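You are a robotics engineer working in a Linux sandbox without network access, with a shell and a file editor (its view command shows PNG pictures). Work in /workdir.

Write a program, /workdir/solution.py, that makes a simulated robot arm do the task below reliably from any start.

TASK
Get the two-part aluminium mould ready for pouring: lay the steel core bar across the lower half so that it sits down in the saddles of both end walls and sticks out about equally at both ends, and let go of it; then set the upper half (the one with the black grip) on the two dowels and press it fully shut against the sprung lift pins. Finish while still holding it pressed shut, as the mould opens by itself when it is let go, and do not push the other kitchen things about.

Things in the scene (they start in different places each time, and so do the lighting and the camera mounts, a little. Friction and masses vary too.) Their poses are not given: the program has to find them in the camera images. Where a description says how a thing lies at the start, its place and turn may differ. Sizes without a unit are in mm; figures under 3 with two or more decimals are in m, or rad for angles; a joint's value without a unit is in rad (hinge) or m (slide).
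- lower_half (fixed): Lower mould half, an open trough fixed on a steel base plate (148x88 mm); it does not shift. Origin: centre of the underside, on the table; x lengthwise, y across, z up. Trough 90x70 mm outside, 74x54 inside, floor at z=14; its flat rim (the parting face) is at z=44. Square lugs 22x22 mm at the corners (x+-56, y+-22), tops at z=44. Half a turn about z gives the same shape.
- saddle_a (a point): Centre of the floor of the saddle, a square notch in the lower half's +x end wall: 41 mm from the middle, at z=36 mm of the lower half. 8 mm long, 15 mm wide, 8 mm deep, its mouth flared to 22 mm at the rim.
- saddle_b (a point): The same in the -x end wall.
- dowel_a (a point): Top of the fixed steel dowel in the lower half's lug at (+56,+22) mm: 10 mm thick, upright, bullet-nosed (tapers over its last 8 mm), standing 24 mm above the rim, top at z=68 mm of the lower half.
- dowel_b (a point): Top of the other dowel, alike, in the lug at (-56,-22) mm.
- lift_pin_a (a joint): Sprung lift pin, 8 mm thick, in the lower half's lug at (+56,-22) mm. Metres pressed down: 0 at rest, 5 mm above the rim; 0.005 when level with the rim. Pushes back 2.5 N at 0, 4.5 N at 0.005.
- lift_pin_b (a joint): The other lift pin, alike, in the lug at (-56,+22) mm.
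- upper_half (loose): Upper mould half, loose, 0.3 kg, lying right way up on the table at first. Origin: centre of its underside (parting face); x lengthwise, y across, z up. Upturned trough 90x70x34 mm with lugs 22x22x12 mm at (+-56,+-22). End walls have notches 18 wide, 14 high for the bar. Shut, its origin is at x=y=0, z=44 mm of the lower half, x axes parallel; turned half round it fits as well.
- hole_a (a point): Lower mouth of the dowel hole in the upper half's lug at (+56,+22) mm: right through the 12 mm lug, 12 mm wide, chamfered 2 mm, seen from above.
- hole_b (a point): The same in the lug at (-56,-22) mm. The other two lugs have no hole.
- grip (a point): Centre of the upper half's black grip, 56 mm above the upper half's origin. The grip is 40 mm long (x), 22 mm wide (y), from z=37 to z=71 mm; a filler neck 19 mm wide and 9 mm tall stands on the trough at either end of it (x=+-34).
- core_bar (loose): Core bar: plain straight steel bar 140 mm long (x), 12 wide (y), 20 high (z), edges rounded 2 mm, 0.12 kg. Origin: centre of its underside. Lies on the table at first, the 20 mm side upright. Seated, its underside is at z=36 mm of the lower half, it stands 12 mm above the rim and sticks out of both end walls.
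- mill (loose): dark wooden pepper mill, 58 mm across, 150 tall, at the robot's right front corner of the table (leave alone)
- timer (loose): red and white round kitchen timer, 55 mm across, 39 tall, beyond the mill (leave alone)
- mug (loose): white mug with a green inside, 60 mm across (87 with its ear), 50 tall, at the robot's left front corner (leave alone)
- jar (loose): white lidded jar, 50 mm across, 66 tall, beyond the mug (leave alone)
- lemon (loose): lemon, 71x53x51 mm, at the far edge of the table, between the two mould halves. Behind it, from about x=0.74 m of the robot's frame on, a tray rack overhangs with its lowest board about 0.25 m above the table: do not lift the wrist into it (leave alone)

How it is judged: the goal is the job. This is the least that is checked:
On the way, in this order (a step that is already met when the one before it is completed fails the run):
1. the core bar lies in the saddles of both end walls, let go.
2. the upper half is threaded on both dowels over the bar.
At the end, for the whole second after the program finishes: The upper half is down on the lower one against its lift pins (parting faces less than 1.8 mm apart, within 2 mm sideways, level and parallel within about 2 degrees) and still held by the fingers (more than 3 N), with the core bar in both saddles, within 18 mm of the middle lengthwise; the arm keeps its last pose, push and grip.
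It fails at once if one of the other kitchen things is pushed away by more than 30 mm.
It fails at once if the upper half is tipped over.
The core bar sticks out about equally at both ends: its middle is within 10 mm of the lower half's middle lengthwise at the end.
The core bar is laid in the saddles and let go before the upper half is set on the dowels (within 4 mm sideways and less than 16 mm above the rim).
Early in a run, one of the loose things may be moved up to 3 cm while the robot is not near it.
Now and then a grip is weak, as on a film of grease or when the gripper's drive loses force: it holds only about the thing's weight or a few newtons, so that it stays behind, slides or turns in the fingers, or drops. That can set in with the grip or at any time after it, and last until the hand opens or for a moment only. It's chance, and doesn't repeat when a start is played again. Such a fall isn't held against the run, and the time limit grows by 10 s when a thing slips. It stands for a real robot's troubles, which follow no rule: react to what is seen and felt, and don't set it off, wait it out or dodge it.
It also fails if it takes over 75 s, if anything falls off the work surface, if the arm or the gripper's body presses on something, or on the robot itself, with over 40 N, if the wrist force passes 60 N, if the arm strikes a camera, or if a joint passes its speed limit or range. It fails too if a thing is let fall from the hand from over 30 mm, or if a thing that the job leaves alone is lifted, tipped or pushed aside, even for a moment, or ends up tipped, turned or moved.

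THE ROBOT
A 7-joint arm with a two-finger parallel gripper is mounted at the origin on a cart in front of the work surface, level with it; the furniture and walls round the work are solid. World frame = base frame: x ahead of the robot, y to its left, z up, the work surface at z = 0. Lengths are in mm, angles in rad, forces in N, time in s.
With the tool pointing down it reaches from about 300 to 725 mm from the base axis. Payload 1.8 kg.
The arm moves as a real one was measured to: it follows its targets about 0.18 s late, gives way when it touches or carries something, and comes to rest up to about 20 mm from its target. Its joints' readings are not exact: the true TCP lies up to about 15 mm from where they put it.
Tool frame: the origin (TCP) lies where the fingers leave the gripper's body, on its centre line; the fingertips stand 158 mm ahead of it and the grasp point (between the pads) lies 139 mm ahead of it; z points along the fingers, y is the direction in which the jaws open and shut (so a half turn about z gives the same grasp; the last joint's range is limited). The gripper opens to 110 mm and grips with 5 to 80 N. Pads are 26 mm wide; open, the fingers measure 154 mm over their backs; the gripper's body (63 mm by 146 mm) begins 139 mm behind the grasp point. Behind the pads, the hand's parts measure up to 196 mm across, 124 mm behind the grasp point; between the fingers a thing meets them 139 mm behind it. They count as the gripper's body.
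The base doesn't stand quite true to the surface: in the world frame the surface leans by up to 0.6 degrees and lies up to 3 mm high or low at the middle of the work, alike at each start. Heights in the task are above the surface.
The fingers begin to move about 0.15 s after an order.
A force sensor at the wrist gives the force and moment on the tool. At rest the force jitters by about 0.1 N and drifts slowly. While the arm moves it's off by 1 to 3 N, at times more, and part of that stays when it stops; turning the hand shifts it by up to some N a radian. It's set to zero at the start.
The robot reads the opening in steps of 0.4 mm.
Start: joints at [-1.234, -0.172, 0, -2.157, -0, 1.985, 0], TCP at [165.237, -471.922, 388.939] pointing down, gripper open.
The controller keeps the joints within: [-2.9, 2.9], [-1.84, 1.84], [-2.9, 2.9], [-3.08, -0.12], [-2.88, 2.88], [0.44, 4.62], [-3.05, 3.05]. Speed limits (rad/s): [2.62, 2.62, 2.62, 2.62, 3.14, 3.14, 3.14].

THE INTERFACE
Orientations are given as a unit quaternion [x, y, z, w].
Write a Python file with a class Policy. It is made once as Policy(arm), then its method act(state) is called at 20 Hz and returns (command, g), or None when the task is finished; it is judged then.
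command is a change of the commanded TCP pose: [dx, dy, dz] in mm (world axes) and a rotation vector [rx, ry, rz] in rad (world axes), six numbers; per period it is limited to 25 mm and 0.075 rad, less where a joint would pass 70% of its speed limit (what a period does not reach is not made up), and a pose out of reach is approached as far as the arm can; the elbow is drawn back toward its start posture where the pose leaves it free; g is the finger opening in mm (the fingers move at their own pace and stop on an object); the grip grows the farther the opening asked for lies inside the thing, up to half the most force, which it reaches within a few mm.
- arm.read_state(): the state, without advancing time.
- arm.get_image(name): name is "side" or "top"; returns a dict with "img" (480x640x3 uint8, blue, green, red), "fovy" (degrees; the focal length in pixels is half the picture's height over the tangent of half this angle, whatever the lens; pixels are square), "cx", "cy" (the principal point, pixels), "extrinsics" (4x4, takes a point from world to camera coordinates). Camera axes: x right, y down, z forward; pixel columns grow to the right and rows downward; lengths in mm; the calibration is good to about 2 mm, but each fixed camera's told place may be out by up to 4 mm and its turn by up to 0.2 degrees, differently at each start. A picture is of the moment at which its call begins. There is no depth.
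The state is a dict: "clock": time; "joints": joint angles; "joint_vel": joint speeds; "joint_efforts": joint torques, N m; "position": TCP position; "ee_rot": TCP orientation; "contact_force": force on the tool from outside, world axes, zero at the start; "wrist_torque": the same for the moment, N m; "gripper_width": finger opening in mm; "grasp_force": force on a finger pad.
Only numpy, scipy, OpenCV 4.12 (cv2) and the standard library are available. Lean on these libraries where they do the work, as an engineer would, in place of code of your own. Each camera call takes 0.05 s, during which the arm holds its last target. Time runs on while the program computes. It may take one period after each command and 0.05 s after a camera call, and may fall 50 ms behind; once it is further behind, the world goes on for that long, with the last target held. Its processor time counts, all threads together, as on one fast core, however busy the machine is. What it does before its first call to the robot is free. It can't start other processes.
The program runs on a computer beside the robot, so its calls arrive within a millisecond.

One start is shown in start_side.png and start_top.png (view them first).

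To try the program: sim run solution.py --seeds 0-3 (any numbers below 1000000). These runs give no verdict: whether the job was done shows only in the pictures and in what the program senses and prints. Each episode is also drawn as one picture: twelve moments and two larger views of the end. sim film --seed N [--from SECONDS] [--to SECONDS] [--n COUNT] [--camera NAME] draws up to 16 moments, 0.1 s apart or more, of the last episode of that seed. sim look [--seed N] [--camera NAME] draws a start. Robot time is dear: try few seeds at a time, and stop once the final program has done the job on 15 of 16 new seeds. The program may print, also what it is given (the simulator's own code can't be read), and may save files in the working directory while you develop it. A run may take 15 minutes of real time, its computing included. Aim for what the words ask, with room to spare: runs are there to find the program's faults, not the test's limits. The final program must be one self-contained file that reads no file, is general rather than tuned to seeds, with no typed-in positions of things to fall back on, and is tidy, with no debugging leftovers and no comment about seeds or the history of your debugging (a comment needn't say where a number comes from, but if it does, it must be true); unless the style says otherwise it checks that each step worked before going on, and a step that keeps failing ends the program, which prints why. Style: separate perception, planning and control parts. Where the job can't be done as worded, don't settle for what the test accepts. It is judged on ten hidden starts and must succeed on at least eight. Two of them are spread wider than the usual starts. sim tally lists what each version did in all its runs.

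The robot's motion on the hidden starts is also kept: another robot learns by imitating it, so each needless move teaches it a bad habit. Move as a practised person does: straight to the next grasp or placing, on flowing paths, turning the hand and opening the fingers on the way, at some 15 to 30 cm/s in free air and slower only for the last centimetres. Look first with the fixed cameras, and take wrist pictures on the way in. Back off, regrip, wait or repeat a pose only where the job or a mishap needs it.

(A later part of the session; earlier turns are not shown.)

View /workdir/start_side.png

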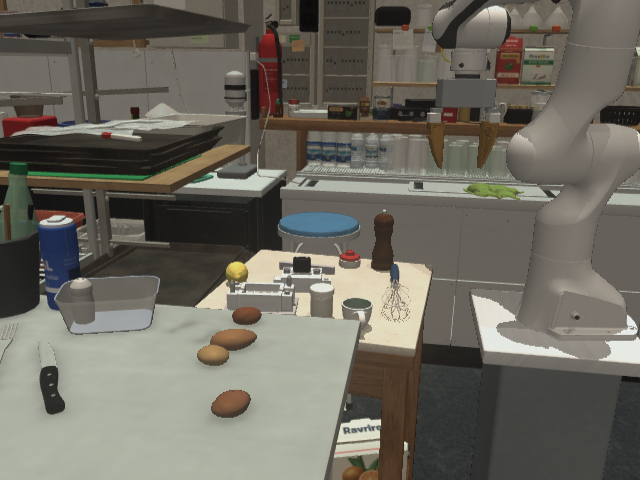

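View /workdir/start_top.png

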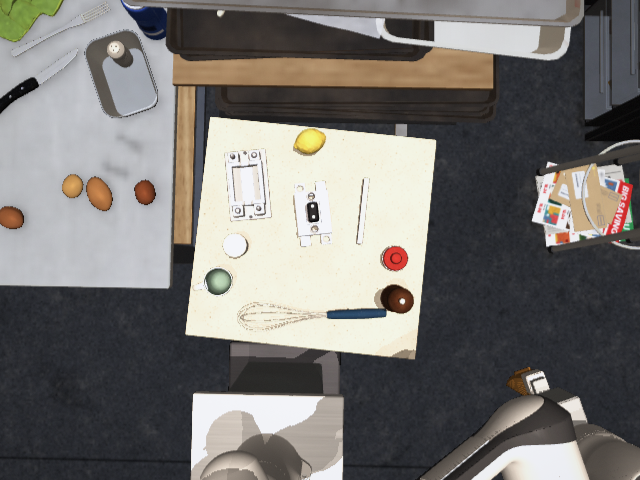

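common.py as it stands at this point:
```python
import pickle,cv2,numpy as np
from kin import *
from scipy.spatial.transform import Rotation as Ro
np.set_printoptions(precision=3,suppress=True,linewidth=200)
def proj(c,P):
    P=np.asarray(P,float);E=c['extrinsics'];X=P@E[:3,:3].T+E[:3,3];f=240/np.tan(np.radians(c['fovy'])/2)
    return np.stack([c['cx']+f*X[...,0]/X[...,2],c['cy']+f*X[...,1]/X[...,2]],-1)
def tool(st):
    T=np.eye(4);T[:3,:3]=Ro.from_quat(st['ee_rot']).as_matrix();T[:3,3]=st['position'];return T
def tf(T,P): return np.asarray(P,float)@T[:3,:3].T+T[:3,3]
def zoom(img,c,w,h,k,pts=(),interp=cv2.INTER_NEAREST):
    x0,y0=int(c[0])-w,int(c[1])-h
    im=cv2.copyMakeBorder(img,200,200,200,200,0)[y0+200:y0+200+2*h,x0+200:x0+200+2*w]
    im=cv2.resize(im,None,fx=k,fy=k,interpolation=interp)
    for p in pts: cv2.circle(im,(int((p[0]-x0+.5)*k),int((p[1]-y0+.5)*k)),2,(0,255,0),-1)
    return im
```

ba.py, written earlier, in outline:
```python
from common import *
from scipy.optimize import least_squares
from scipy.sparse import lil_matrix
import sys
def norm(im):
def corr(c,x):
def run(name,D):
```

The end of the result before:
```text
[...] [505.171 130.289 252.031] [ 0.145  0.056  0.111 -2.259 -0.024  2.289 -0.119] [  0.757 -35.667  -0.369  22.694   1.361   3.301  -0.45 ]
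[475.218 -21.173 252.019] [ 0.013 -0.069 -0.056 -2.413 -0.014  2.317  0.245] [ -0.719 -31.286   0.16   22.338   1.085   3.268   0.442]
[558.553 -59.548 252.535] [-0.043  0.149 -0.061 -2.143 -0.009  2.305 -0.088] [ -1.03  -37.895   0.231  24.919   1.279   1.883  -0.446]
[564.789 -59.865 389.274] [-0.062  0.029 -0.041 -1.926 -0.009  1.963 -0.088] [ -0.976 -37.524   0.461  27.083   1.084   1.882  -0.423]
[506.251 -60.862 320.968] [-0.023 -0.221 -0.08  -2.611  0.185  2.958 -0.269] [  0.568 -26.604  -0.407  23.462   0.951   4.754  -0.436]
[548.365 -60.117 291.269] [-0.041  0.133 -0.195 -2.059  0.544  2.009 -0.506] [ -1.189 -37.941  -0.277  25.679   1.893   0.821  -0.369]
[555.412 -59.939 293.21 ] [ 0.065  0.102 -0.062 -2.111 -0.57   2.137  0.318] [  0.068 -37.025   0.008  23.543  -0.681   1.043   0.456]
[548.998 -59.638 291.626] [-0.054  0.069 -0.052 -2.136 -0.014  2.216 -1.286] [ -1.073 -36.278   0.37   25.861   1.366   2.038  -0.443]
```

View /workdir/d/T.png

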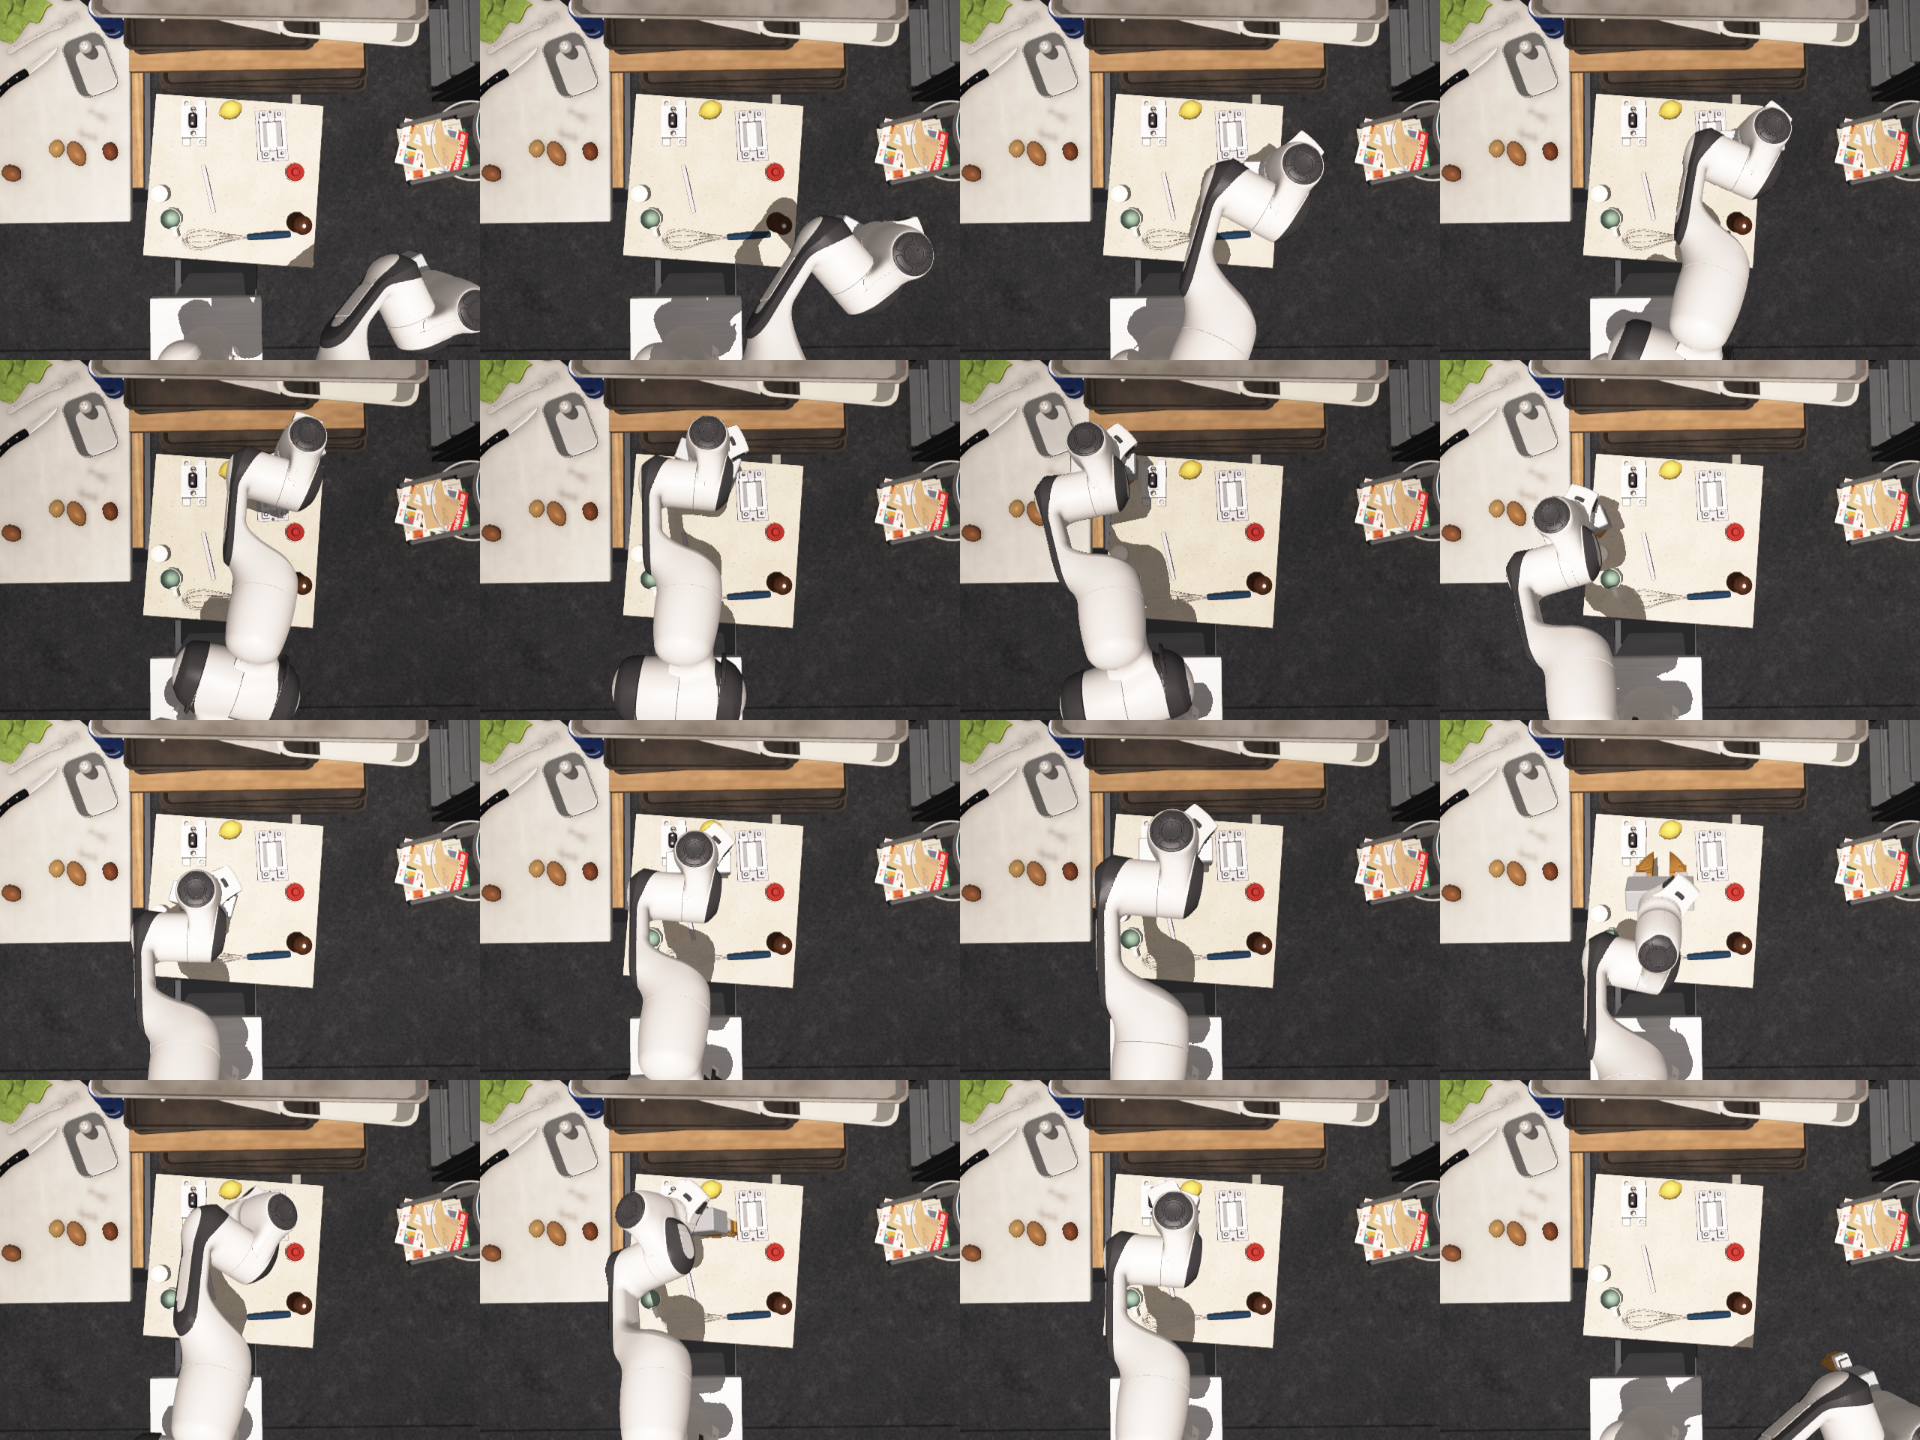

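```bash
cd /workdir; cat > cal.py <<'E'
from common import *
from ba import corr
from scipy.optimize import least_squares
from scipy.ndimage import map_coordinates
import sys
ba=pickle.load(open('d/ba.pkl','rb'))
for n in ba: ba[n]=ba[n]-ba[n].mean(0)
runs=[(0,'m0'),(3,'m1'),(7,'m2')]
def rim(q,g,n=48):
    F=frames(q[:6].tolist()+[0])[-1];a=np.arange(n)*2*np.pi/n
    x=g[3]*np.cos(a);y=g[4]*np.sin(a)
    return tf(F,np.c_[g[0]+x,g[1]+y,g[2]+g[5]*x])
def cap_edges(c,P):
    G=c['img'].astype(np.float32).mean(2);ctr=P.mean(0);n=P-ctr;n/=np.linalg.norm(n,axis=1)[:,None]
    s=np.arange(-7,7.01,.25);Q=P[:,None]+n[:,None]*s[None,:,None]
    v=map_coordinates(G,[Q[...,1],Q[...,0]],order=1);out=[]
    for i in range(len(P)):
        d=v[i,6:]-v[i,:-6];k=d.argmax()
        if d[k]<45 or k<2 or k>len(d)-3 or v[i,:k].max()>130:continue
        w=np.diff(v[i,max(k-2,0):k+9]).clip(0);ss=s[max(k-2,0):k+9];out.append(P[i]+n[i]*(w@(ss[1:]+ss[:-1])/2/w.sum()))
    return np.array(out).reshape(-1,2)
def sdf(poly,p):
    h=cv2.convexHull(poly.astype(np.float32),returnPoints=False)[:,0];h=poly[h];e=np.roll(h,-1,0)-h;n=np.c_[e[:,1],-e[:,0]]/np.linalg.norm(e,axis=1)[:,None]
    return (p@n.T-(h*n).sum(1)).max(1)
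def fingers(q,w,g):
    F=frames(q)[-1];out=[]
    for sg in(-1,1):
        out.append(tf(F,[(sx*hw,sg*(w/2+t),190.5+z) for sx in(-1,1) for z,hw,ts in((158,g[0],(g[5],g[2])),(115,(g[0]+g[1])/2,(g[5],g[3])),(70,g[1],(g[5],g[4]))) for t in ts]))
    return out
def amber(img):
    b,g,r=[img[...,i].astype(np.float32)+1 for i in range(3)]
    return ((r-b)/r>.45)&(g/r>.58)&(g/r<.84)&(r>45)
def fing_edges(c,polys,zcut):
    m=amber(c['img']);m=cv2.morphologyEx(m.astype(np.uint8),cv2.MORPH_CLOSE,np.ones((3,3)))>0
    ys,xs=np.nonzero(m[1:]!=m[:-1]);p=np.c_[xs,ys+.5];ys,xs=np.nonzero(m[:,1:]!=m[:,:-1]);p=np.r_[p,np.c_[xs+.5,ys]]
    d=np.minimum(*[sdf(P,p) for P in polys]);a,b=zcut;u=(b-a)/np.linalg.norm(b-a)
    return p[(abs(d)<LIM)&((p-a)@u>0)]
names=['dq']*7+['fl']*7+['cap']*6+['fin']*6+['lat']
x0=np.r_[np.zeros(14),0,0,-270,33,33,0,13,14,4,17,27,0,0,np.concatenate([np.r_[ba['top'][s],ba['side'][s]] for s,_ in runs])]
sig=np.r_[[10]*7,np.array([1e-3,.2,.2,.2,1e-3,.3,1e-3])*float(sys.argv[1]),10,3,30,10,10,.3,2,2,4,8,8,2,30,np.tile([1.5,1.5,1.5,.8,.8,.8],6)]
data=[]
for i,(s,f) in enumerate(runs):
    for d in pickle.load(open(f'd/{f}.pkl','rb'))[1]:
        for j,n in enumerate(('top','side')): data.append((i,j,d[n]))
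def trueq(x,st): return st['joints']+x[:7]/1000-x[7:14]/1000*st['joint_efforts']+x[26]/1000*st['joint_vel']
def cam(x,i,j,c): return corr(c,x[27+12*i+6*j:33+12*i+6*j])
def extract(x):
    O=[]
    for i,j,c in data:
        st=c['st'];q=trueq(x,st);cc=cam(x,i,j,c)
        if j==0:
            P=proj(cc,rim(q,x[14:20]))
            if P.min()>8 and P[:,0].max()<630 and P[:,1].max()<470:
                e=cap_edges(c,P)
                if len(e)>20:O.append((i,j,c,'cap',e))
        if j==1 or tool(st)[2,2]>-.9:
            e=fing_edges(c,[proj(cc,F) for F in fingers(q,st['gripper_width'],x[20:26])],proj(cc,tf(frames(q)[-1],[(0,0,290),(0,0,340)])))
            if len(e)>20:O.append((i,j,c,'fin',e))
    return O
def r1(x,o):
    i,j,c,k,e=o;st=c['st'];q=trueq(x,st);cc=cam(x,i,j,c)
    if k=='cap':return sdf(proj(cc,rim(q,x[14:20])),e)
    return np.minimum(*[sdf(proj(cc,F),e) for F in fingers(q,st['gripper_width'],x[20:26])])
x=x0.copy();x[1]=8
for LIM in (6,3,2):
    O=extract(x)
    r=least_squares(lambda x:np.r_[np.concatenate([r1(x,o)*(1 if o[3]=='cap' else .6) for o in O]),(x-x0)/sig],x,loss='soft_l1',f_scale=.5,x_scale=sig,max_nfev=15,diff_step=None);x=r.x
    print(len(O),r.cost)
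sd=np.sqrt(np.diag(np.linalg.inv(r.jac.T@r.jac)))
for a,b,n in((0,7,'dq'),(7,14,'flex'),(14,20,'cap'),(20,26,'fin'),(26,27,'lat')):print(n,x[a:b],'+-',sd[a:b])
print((x-x0)[27:].reshape(-1,6))
np.save('d/cal%s.npy'%sys.argv[1],x)
for o in O:
    i,j,c,k,e=o
    if i!=1:continue
    rr=least_squares(lambda s:r1(x,(i,j,c,k,e-s)),[0.01,0.01],loss='soft_l1',f_scale=.5)
    st=c['st'];T=frames(trueq(x,st))[-1]
    print(j,k,len(e),st['position'].round(),rr.x.round(2),rr.fun.std().round(2),'tiperr',(tf(T,(0,0,348.5))-tf(tool(st),(0,0,158))).round(1),(Ro.from_matrix(T[:3,:3]@tool(st)[:3,:3].T).as_rotvec()*1000).round(1))
E
export OMP_NUM_THREADS=1; (python3 cal.py 0.001 > d/c0.txt &  python3 cal.py 1 > d/c1.txt; wait); head -14 d/c0.txt; cat d/c1.txt
```

```text
75 340.38070396334103
77 279.01652451277914
77 244.46214667607774
dq [-1.06   7.837 11.536 -0.401 17.915 -7.785 -8.977] +- [5.611 2.227 5.559 1.871 1.267 1.829 2.501]
flex [-0.  0. -0.  0. -0.  0. -0.] +- [0. 0. 0. 0. 0. 0. 0.]
cap [  26.389    1.964 -194.517   20.904   40.885   -1.263] +- [19.35   5.203 48.189  5.795  3.093  1.006]
fin [12.918 12.464  1.034 23.134 38.238  0.377] +- [0.151 0.258 0.401 0.285 0.778 0.196]
lat [1.109] +- [1.095]
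[[ 0.    -0.     0.     0.    -0.     0.   ]
 [ 0.232  0.018 -0.837  0.691 -0.001 -0.241]
 [-0.075  0.811  0.148 -0.383 -0.172  0.251]
 [ 0.322  0.867 -0.14   0.66   0.027 -1.335]
 [ 0.667  0.139  0.684  0.1    0.679 -0.277]
 [-0.066 -3.43   2.042  3.505  1.59  -4.4  ]]
75 324.50612019732944
77 278.67403963009315
77 237.68528923198576
dq [-2.832  3.13  13.533  2.412 17.776 -5.418 -8.783] +- [6.083 4.42  6.009 4.218 1.4   1.972 2.512]
flex [-0.     0.066 -0.077  0.204  0.     0.78  -0.   ] +- [0.001 0.047 0.207 0.13  0.001 0.252 0.001]
cap [  25.211    1.994 -197.246   21.018   40.794   -1.226] +- [19.567  5.231 48.584  5.719  3.077  0.972]
fin [12.9   12.482  1.186 23.161 38.301  0.322] +- [0.15  0.257 0.399 0.287 0.777 0.197]
lat [0.651] +- [1.118]
[[ 0.    -0.    -0.    -0.    -0.     0.   ]
 [-0.113 -0.333 -0.7    0.765 -0.11  -0.332]
 [-0.354  1.014 -0.05  -0.268 -0.159  0.324]
 [ 0.084  0.157 -0.01   0.884 -0.069 -1.174]
 [ 0.332  0.195  0.429  0.172  0.793 -0.208]
 [-0.099 -4.447  2.768  4.259  1.382 -4.051]]
1 fin 124 [ 166. -473.  384.] [-0.05  0.11] 0.3 tiperr [ 8.   7.6 -4.4] [19.4 -8.2 11.9]
1 fin 119 [ 208. -487.  326.] [-0.06 -0.06] 0.27 tiperr [ 7.3  8.7 -4.8] [20.9 -7.4 10.1]
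1 fin 120 [ 228. -495.  294.] [-0.03 -0.06] 0.29 tiperr [ 7.   9.2 -4.8] [21.3 -7.4  9. ]
1 fin 125 [ 306. -433.  345.] [ 0.01 -0.06] 0.31 tiperr [ 5.7  9.8 -4.7] [21.4 -3.8 11. ]
1 fin 125 [ 333. -403.  369.] [-0.02 -0.27] 0.28 tiperr [ 5.  10.  -4.9] [21.7 -2.  11.3]
1 fin 69 [ 435. -300.  352.] [-0.01 -0.62] 0.28 tiperr [ 1.8 11.5 -4.8] [22.7  4.4 11.2]
1 fin 68 [ 476. -267.  343.] [-0.12 -0.04] 0.3 tiperr [ 0.8 11.8 -4.8] [22.7  6.  10.9]
1 fin 66 [ 528. -265.  282.] [-0.03 -0.68] 0.3 tiperr [ 0.1 12.5 -5. ] [23.7  6.6  9.3]
1 fin 65 [ 555. -267.  254.] [-0.05 -0.51] 0.29 tiperr [-0.2 12.8 -5.1] [24.4  6.6  8.5]
1 fin 62 [ 624. -237.  255.] [-0.06 -0.15] 0.32 tiperr [-0.6 13.4 -5.6] [25.5  7.4  9.2]
1 fin 66 [ 658. -228.  253.] [ 0.1  -0.04] 0.28 tiperr [-1.  13.7 -5.9] [26.8  7.9  9.1]
1 fin 80 [ 663. -119.  250.] [-0.1   0.18] 0.28 tiperr [-3.5 13.1 -5.9] [24.3 13.1  8.1]
1 fin 88 [656. -83. 251.] [0.02 0.18] 0.32 tiperr [-4.2 12.6 -5.9] [22.9 14.3  8.5]
0 cap 29 [655.  53. 251.] [0.7  0.03] 1.79 tiperr [-6.7 11.8 -5.5] [19.7 18.4  9.1]
1 fin 93 [654.  62. 251.] [-0.12  0.32] 0.28 tiperr [-6.8 11.7 -5.5] [19.5 18.7  9.1]
1 fin 93 [648. 111. 252.] [-0.1   0.18] 0.37 tiperr [-7.7 11.  -5.5] [18.  20.3  8.8]
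1 fin 80 [555. 126. 250.] [-0.09 -0.67] 0.34 tiperr [-7.8  9.  -4.7] [12.8 19.5  8.1]
1 fin 87 [505. 130. 252.] [-0.08 -0.52] 0.29 tiperr [-7.6  7.8 -4.3] [10.1 19.   7.3]
1 fin 87 [486.  19. 251.] [ 0.05 -0.03] 0.36 tiperr [-5.7  8.1 -4. ] [11.7 16.   6.6]
1 fin 90 [475. -21. 252.] [0.02 0.2 ] 0.27 tiperr [-4.9  8.4 -3.9] [12.4 14.9  7. ]
1 fin 82 [522. -45. 259.] [0.08 0.05] 0.27 tiperr [-4.3  9.4 -4.6] [14.4 13.8  7.6]
1 fin 77 [559. -60. 253.] [ 0.03 -0.37] 0.31 tiperr [-4.2 10.4 -5. ] [16.4 13.8  7.5]
1 fin 81 [564. -60. 348.] [0.   0.29] 0.32 tiperr [-3.5 11.3 -5.1] [17.8 13.8 11.1]
1 fin 82 [565. -60. 389.] [ 0.15 -0.11] 0.3 tiperr [-3.2 11.6 -5.3] [18.1 13.9 12.8]
1 fin 94 [532. -60. 341.] [0.03 0.18] 0.29 tiperr [-3.7  8.1 -6.4] [10.  15.   7.9]
0 fin 118 [506. -61. 321.] [-0.07  0.09] 0.33 tiperr [-3.5  6.3 -6.5] [ 6.9 15.2  6.1]
1 fin 97 [506. -61. 321.] [0.1 0.3] 0.24 tiperr [-3.5  6.3 -6.5] [ 6.9 15.1  6.1]
1 fin 88 [525. -57. 306.] [-0.05  0.07] 0.26 tiperr [-2.6 10.4 -3.2] [15.4  8.1 10.6]
1 fin 87 [548. -60. 291.] [-0.09  0.14] 0.25 tiperr [-1.9 11.4 -2.1] [19.8  5.3 10.4]
1 fin 78 [556. -62. 292.] [-0.07 -0.34] 0.2 tiperr [-4.4  9.8 -5.8] [14.7 16.4  7. ]
0 fin 67 [555. -60. 293.] [-0.04  0.12] 0.59 tiperr [-4.3  8.9 -6.4] [13.2 17.3  5. ]
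1 fin 78 [555. -60. 293.] [ 0.24 -0.2 ] 0.44 tiperr [-4.3  8.9 -6.4] [13.2 17.4  5. ]
1 fin 143 [554. -60. 291.] [-0.    0.14] 0.24 tiperr [-4.3 10.  -5.6] [15.2 15.4  8.3]
1 fin 146 [549. -60. 292.] [0.07 0.2 ] 0.3 tiperr [-4.  10.5 -5. ] [16.4 13.9  8.8]
```

```bash
cd /workdir; sed -i 's/0,0,-270,33,33,0,13,14,4,17,27,0,0/3,0,-80,33,33,0,13,12.5,1,23,38,0.3,0/; s/x=x0.copy();x\[1\]=8/x=x0.copy();x[:7]=[-1,7.8,11.5,0,18,-7.8,-9]/' cal.py; export OMP_NUM_THREADS=1; (python3 cal.py 0.001 > d/c0.txt &  python3 cal.py 1 > d/c1.txt; wait); head -14 d/c0.txt; cat d/c1.txt
```

```text
137 446.0731963681307
138 396.32672675649314
138 354.8173239130402
dq [  0.041   3.747   8.466  -3.53   18.298  -6.261 -10.515] +- [1.06  0.816 0.828 0.945 1.13  1.428 2.412]
flex [-0.  0. -0.  0. -0.  0. -0.] +- [0. 0. 0. 0. 0. 0. 0.]
cap [  0.557   0.226 -72.494  34.565  34.154   0.212] +- [0.453 0.269 0.366 0.081 0.051 0.007]
fin [12.9   12.484  1.133 23.186 38.323  0.354] +- [0.149 0.255 0.395 0.279 0.771 0.194]
lat [0.155] +- [0.397]
[[ 0.903 -0.324  0.019  0.029  0.142  0.54 ]
 [ 0.124 -0.077 -0.226  0.311 -0.298 -1.605]
 [-0.312 -0.366  0.839 -0.157 -0.165  0.412]
 [ 0.611  0.602  0.163  0.095 -0.489 -3.593]
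 [ 0.14  -0.552  0.273  0.036  0.377  0.742]
 [ 0.344 -4.267  1.884  2.753  1.098 -7.224]]
137 437.78780927063315
138 389.7684139112725
138 348.97223310242947
dq [ -0.007   0.703   8.944  -0.605  18.283  -4.393 -10.114] +- [1.365 1.465 1.027 2.723 1.194 1.535 2.431]
flex [-0.     0.074 -0.041  0.14   0.     0.723 -0.   ] +- [0.001 0.028 0.102 0.108 0.001 0.23  0.001]
cap [  0.688   0.17  -72.285  34.578  34.155   0.212] +- [0.469 0.273 0.38  0.081 0.052 0.007]
fin [12.903 12.471  1.179 23.218 38.483  0.325] +- [0.149 0.253 0.395 0.279 0.771 0.195]
lat [0.248] +- [0.404]
[[ 0.897 -0.033 -0.21  -0.033  0.138  0.747]
 [ 0.035 -0.222 -0.294  0.43  -0.38  -1.163]
 [-0.21  -0.173  0.479 -0.102 -0.09   0.727]
 [ 0.779  0.201  0.136  0.39  -0.731 -2.476]
 [ 0.225 -0.33  -0.075  0.069  0.425  1.062]
 [ 0.714 -4.734  2.937  3.866  0.68  -5.516]]
1 fin 124 [ 166. -473.  384.] [-0.    0.14] 0.3 tiperr [ 7.4  7.3 -3.9] [ 17.8 -10.   11.4]
1 fin 120 [ 208. -487.  326.] [-0.09 -0.01] 0.27 tiperr [ 6.6  8.3 -4.2] [19.2 -8.6  9.4]
1 fin 120 [ 228. -495.  294.] [-0.08 -0.04] 0.29 tiperr [ 6.2  8.6 -4.1] [19.5 -8.2  8.3]
0 cap 39 [ 300. -440.  339.] [-0.09  0.11] 0.37 tiperr [ 5.2  9.1 -4.2] [19.9 -5.5  9.9]
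1 fin 125 [ 306. -433.  345.] [-0.01 -0.06] 0.31 tiperr [ 5.1  9.2 -4.2] [20.  -5.3 10.1]
0 cap 41 [ 333. -403.  369.] [-0.05 -0.  ] 0.27 tiperr [ 4.5  9.4 -4.2] [20.4 -3.8 10.7]
1 fin 125 [ 333. -403.  369.] [ 0.01 -0.26] 0.28 tiperr [ 4.5  9.4 -4.2] [20.4 -3.8 10.7]
0 cap 42 [ 428. -307.  354.] [-0.01 -0.  ] 0.35 tiperr [ 1.6 10.7 -4.2] [21.7  2.1 10.4]
1 fin 69 [ 435. -300.  352.] [-0.   -0.62] 0.28 tiperr [ 1.4 10.7 -4.2] [21.7  2.5 10.4]
0 cap 43 [ 476. -266.  343.] [ 0.07 -0.1 ] 0.35 tiperr [ 0.5 11.  -4.2] [21.7  4.2 10.2]
1 fin 68 [ 476. -267.  343.] [-0.11 -0.06] 0.3 tiperr [ 0.5 11.  -4.2] [21.7  4.2 10.2]
0 cap 43 [ 523. -265.  288.] [0.09 0.02] 0.32 tiperr [-0.2 11.3 -4.3] [22.   5.2  8.8]
1 fin 66 [ 528. -265.  282.] [-0.09 -0.68] 0.3 tiperr [-0.3 11.4 -4.3] [22.1  5.3  8.6]
0 cap 44 [ 555. -267.  254.] [-0. -0.] 0.3 tiperr [-0.5 11.6 -4.4] [22.6  5.6  8. ]
1 fin 65 [ 555. -267.  254.] [-0.12 -0.52] 0.29 tiperr [-0.5 11.6 -4.4] [22.6  5.6  8. ]
0 cap 44 [ 618. -240.  255.] [ 0.01 -0.02] 0.29 tiperr [-0.9 12.1 -4.9] [23.1  6.4  8.7]
1 fin 62 [ 624. -237.  255.] [-0.15 -0.18] 0.32 tiperr [-0.9 12.1 -4.9] [23.3  6.5  8.8]
0 cap 45 [ 658. -228.  253.] [-0.06 -0.03] 0.26 tiperr [-1.2 12.4 -5.2] [24.3  7.1  9.1]
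1 fin 66 [ 658. -228.  253.] [ 0.05 -0.08] 0.28 tiperr [-1.2 12.4 -5.2] [24.3  7.1  9.1]
0 cap 41 [ 663. -127.  250.] [-0.01  0.09] 0.24 tiperr [-3.4 11.9 -5.2] [22.5 11.5  8.2]
1 fin 80 [ 663. -119.  250.] [-0.12  0.18] 0.28 tiperr [-3.5 11.8 -5.2] [22.3 11.7  8.2]
0 cap 44 [656. -82. 251.] [-0.05  0.08] 0.43 tiperr [-4.1 11.4 -5.2] [21.1 12.8  8.2]
1 fin 88 [656. -83. 251.] [0.  0.2] 0.32 tiperr [-4.1 11.4 -5.2] [21.1 12.8  8.2]
0 cap 45 [655.  53. 251.] [0.07 0.03] 0.34 tiperr [-6.4 10.5 -4.9] [18.2 16.6  8.6]
1 fin 93 [654.  62. 251.] [-0.12  0.36] 0.28 tiperr [-6.5 10.4 -4.9] [18.  16.9  8.6]
0 cap 44 [648. 111. 252.] [-0.01 -0.05] 0.27 tiperr [-7.3  9.8 -4.9] [16.6 18.3  8.5]
1 fin 93 [648. 111. 252.] [-0.06  0.23] 0.38 tiperr [-7.3  9.8 -4.9] [16.6 18.3  8.5]
0 cap 43 [563. 125. 250.] [-0.04 -0.1 ] 0.38 tiperr [-7.4  8.1 -4.2] [12.8 17.8  7.3]
1 fin 80 [555. 126. 250.] [-0.04 -0.62] 0.34 tiperr [-7.4  8.  -4.1] [12.5 17.7  7.3]
0 cap 40 [505. 130. 252.] [-0.1   0.02] 0.34 tiperr [-7.3  6.9 -3.8] [10.5 17.2  6.6]
1 fin 87 [505. 130. 252.] [-0.04 -0.49] 0.29 tiperr [-7.3  6.9 -3.8] [10.5 17.2  6.6]
0 cap 41 [487.  27. 251.] [0.02 0.14] 0.35 tiperr [-5.7  7.5 -3.6] [12.3 14.4  6.1]
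1 fin 87 [486.  19. 251.] [ 0.08 -0.07] 0.36 tiperr [-5.6  7.5 -3.5] [12.4 14.2  6.1]
0 cap 39 [475. -21. 252.] [0.02 0.1 ] 0.36 tiperr [-4.9  7.8 -3.4] [13.1 13.   6.2]
1 fin 90 [475. -21. 252.] [0.03 0.14] 0.27 tiperr [-4.9  7.8 -3.4] [13.1 13.   6.2]
0 cap 40 [515. -41. 259.] [-0.    0.06] 0.4 tiperr [-4.4  8.5 -3.9] [14.3 12.1  6.7]
1 fin 82 [522. -45. 259.] [0.07 0.05] 0.27 tiperr [-4.3  8.6 -3.9] [14.5 12.   6.7]
0 cap 41 [559. -60. 253.] [ 0.03 -0.01] 0.35 tiperr [-4.2  9.3 -4.3] [16.  11.9  6.8]
1 fin 77 [559. -60. 253.] [ 0.03 -0.33] 0.31 tiperr [-4.2  9.3 -4.3] [16.  11.9  6.8]
0 cap 38 [565. -60. 339.] [0.02 0.08] 0.22 tiperr [-3.5 10.3 -4.5] [17.7 11.9 10.1]
1 fin 80 [564. -60. 348.] [0.03 0.27] 0.32 tiperr [-3.5 10.4 -4.5] [17.8 11.8 10.4]
0 cap 42 [565. -60. 389.] [ 0.05 -0.01] 0.28 tiperr [-3.2 10.7 -4.6] [18.3 11.9 12.1]
1 fin 82 [565. -60. 389.] [ 0.2  -0.11] 0.3 tiperr [-3.2 10.7 -4.6] [18.3 11.9 12.1]
0 cap 48 [536. -60. 344.] [ 0.05 -0.21] 0.63 tiperr [-3.7  7.5 -5.6] [11.  13.   7.4]
1 fin 94 [532. -60. 341.] [0.03 0.2 ] 0.28 tiperr [-3.7  7.2 -5.6] [10.4 13.   7. ]
0 cap 41 [506. -61. 321.] [-0.16 -0.08] 0.68 tiperr [-3.7  5.5 -5.8] [ 7.3 13.2  5.1]
0 fin 118 [506. -61. 321.] [0.05 0.04] 0.33 tiperr [-3.7  5.5 -5.8] [ 7.3 13.2  5.1]
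1 fin 97 [506. -61. 321.] [0.05 0.28] 0.24 tiperr [-3.6  5.5 -5.8] [ 7.3 13.1  5.1]
0 cap 44 [522. -57. 307.] [ 0.11 -0.1 ] 0.34 tiperr [-2.6  9.2 -2.7] [14.8  6.1  9.2]
1 fin 88 [525. -57. 306.] [-0.02  0.1 ] 0.26 tiperr [-2.5  9.4 -2.5] [15.4  5.6  9.3]
0 cap 48 [548. -60. 291.] [0.03 0.02] 0.21 tiperr [-1.8 10.4 -1.5] [19.2  3.   9.1]
1 fin 87 [548. -60. 291.] [-0.05  0.16] 0.25 tiperr [-1.8 10.4 -1.5] [19.2  3.   9.1]
0 cap 42 [556. -62. 292.] [-0.02 -0.01] 0.28 tiperr [-4.4  9.2 -5. ] [15.5 14.7  6.8]
1 fin 78 [556. -62. 292.] [-0.07 -0.38] 0.2 tiperr [-4.5  9.  -5.2] [15.2 14.9  6.5]
0 cap 44 [555. -60. 293.] [-0.11  0.04] 0.44 tiperr [-4.6  8.1 -5.8] [13.6 16.4  4.7]
0 fin 68 [555. -60. 293.] [0.09 0.02] 0.64 tiperr [-4.6  8.1 -5.8] [13.6 16.4  4.7]
1 fin 78 [555. -60. 293.] [ 0.2  -0.27] 0.45 tiperr [-4.6  8.1 -5.8] [13.6 16.4  4.6]
0 cap 41 [555. -60. 291.] [-0.06 -0.09] 0.3 tiperr [-4.4  9.  -5. ] [15.  14.1  7.2]
1 fin 142 [554. -60. 291.] [-0.01  0.14] 0.25 tiperr [-4.3  9.1 -4.9] [15.2 13.6  7.3]
0 cap 41 [549. -60. 292.] [ 0.03 -0.03] 0.36 tiperr [-3.9  9.6 -4.3] [16.4 12.   8.1]
1 fin 146 [549. -60. 292.] [0.08 0.22] 0.3 tiperr [-3.9  9.6 -4.3] [16.4 12.   8.1]
```

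```bash
cd /workdir; cat > dyn.py <<'E'
from common import *
Q0=np.array([-1.234, -0.172, 0, -2.157, 0, 1.985, 0])
def fk(q):
    F=frames(q);p=tf(F[-1],(0,0,190.5));J=np.array([np.r_[np.cross(f[:3,2],p-f[:3,3])/1000,f[:3,2]] for f in F]).T
    return p,F[-1][:3,:3],J
def ik(q,p,R,k):
    for it in range(4):
        p1,R1,J=fk(q);Ji=np.linalg.pinv(J)
        q=q+Ji@np.r_[(p-p1)/1000,Ro.from_matrix(R@R1.T).as_rotvec()]
        if it==0:q=q+(np.eye(7)-Ji@J)@(Q0-q)*k
    return q
if __name__=='__main__':
    log,pics=pickle.load(open('d/m1.pkl','rb'))
    for k in(0,.01,.02,.05,.1,.2):
        q=Q0.copy();E=[]
        for st,p,r,g in log:
            E.append(q-st['joints']);q=ik(q,p,Ro.from_quat(r).as_matrix(),k)
        E=np.array(E);V=np.array([l[0]['joint_vel'] for l in log]);print(k,(E-.2*V).std(0)*1000)
E
python3 dyn.py
```

```text
0 [166.401  29.25  167.219  29.52  119.989  26.511  83.831]
0.01 [193.683  29.861 192.936  29.591 126.274  27.563  88.84 ]
0.02 [207.461  30.138 206.378  29.573 126.87   27.769  89.361]
0.05 [222.241  30.236 220.985  29.485 124.95   27.759  88.045]
0.1 [229.469  30.054 228.17   29.415 122.618  27.661  86.413]
0.2 [233.884  29.796 232.498  29.389 120.719  27.601  85.045]
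```

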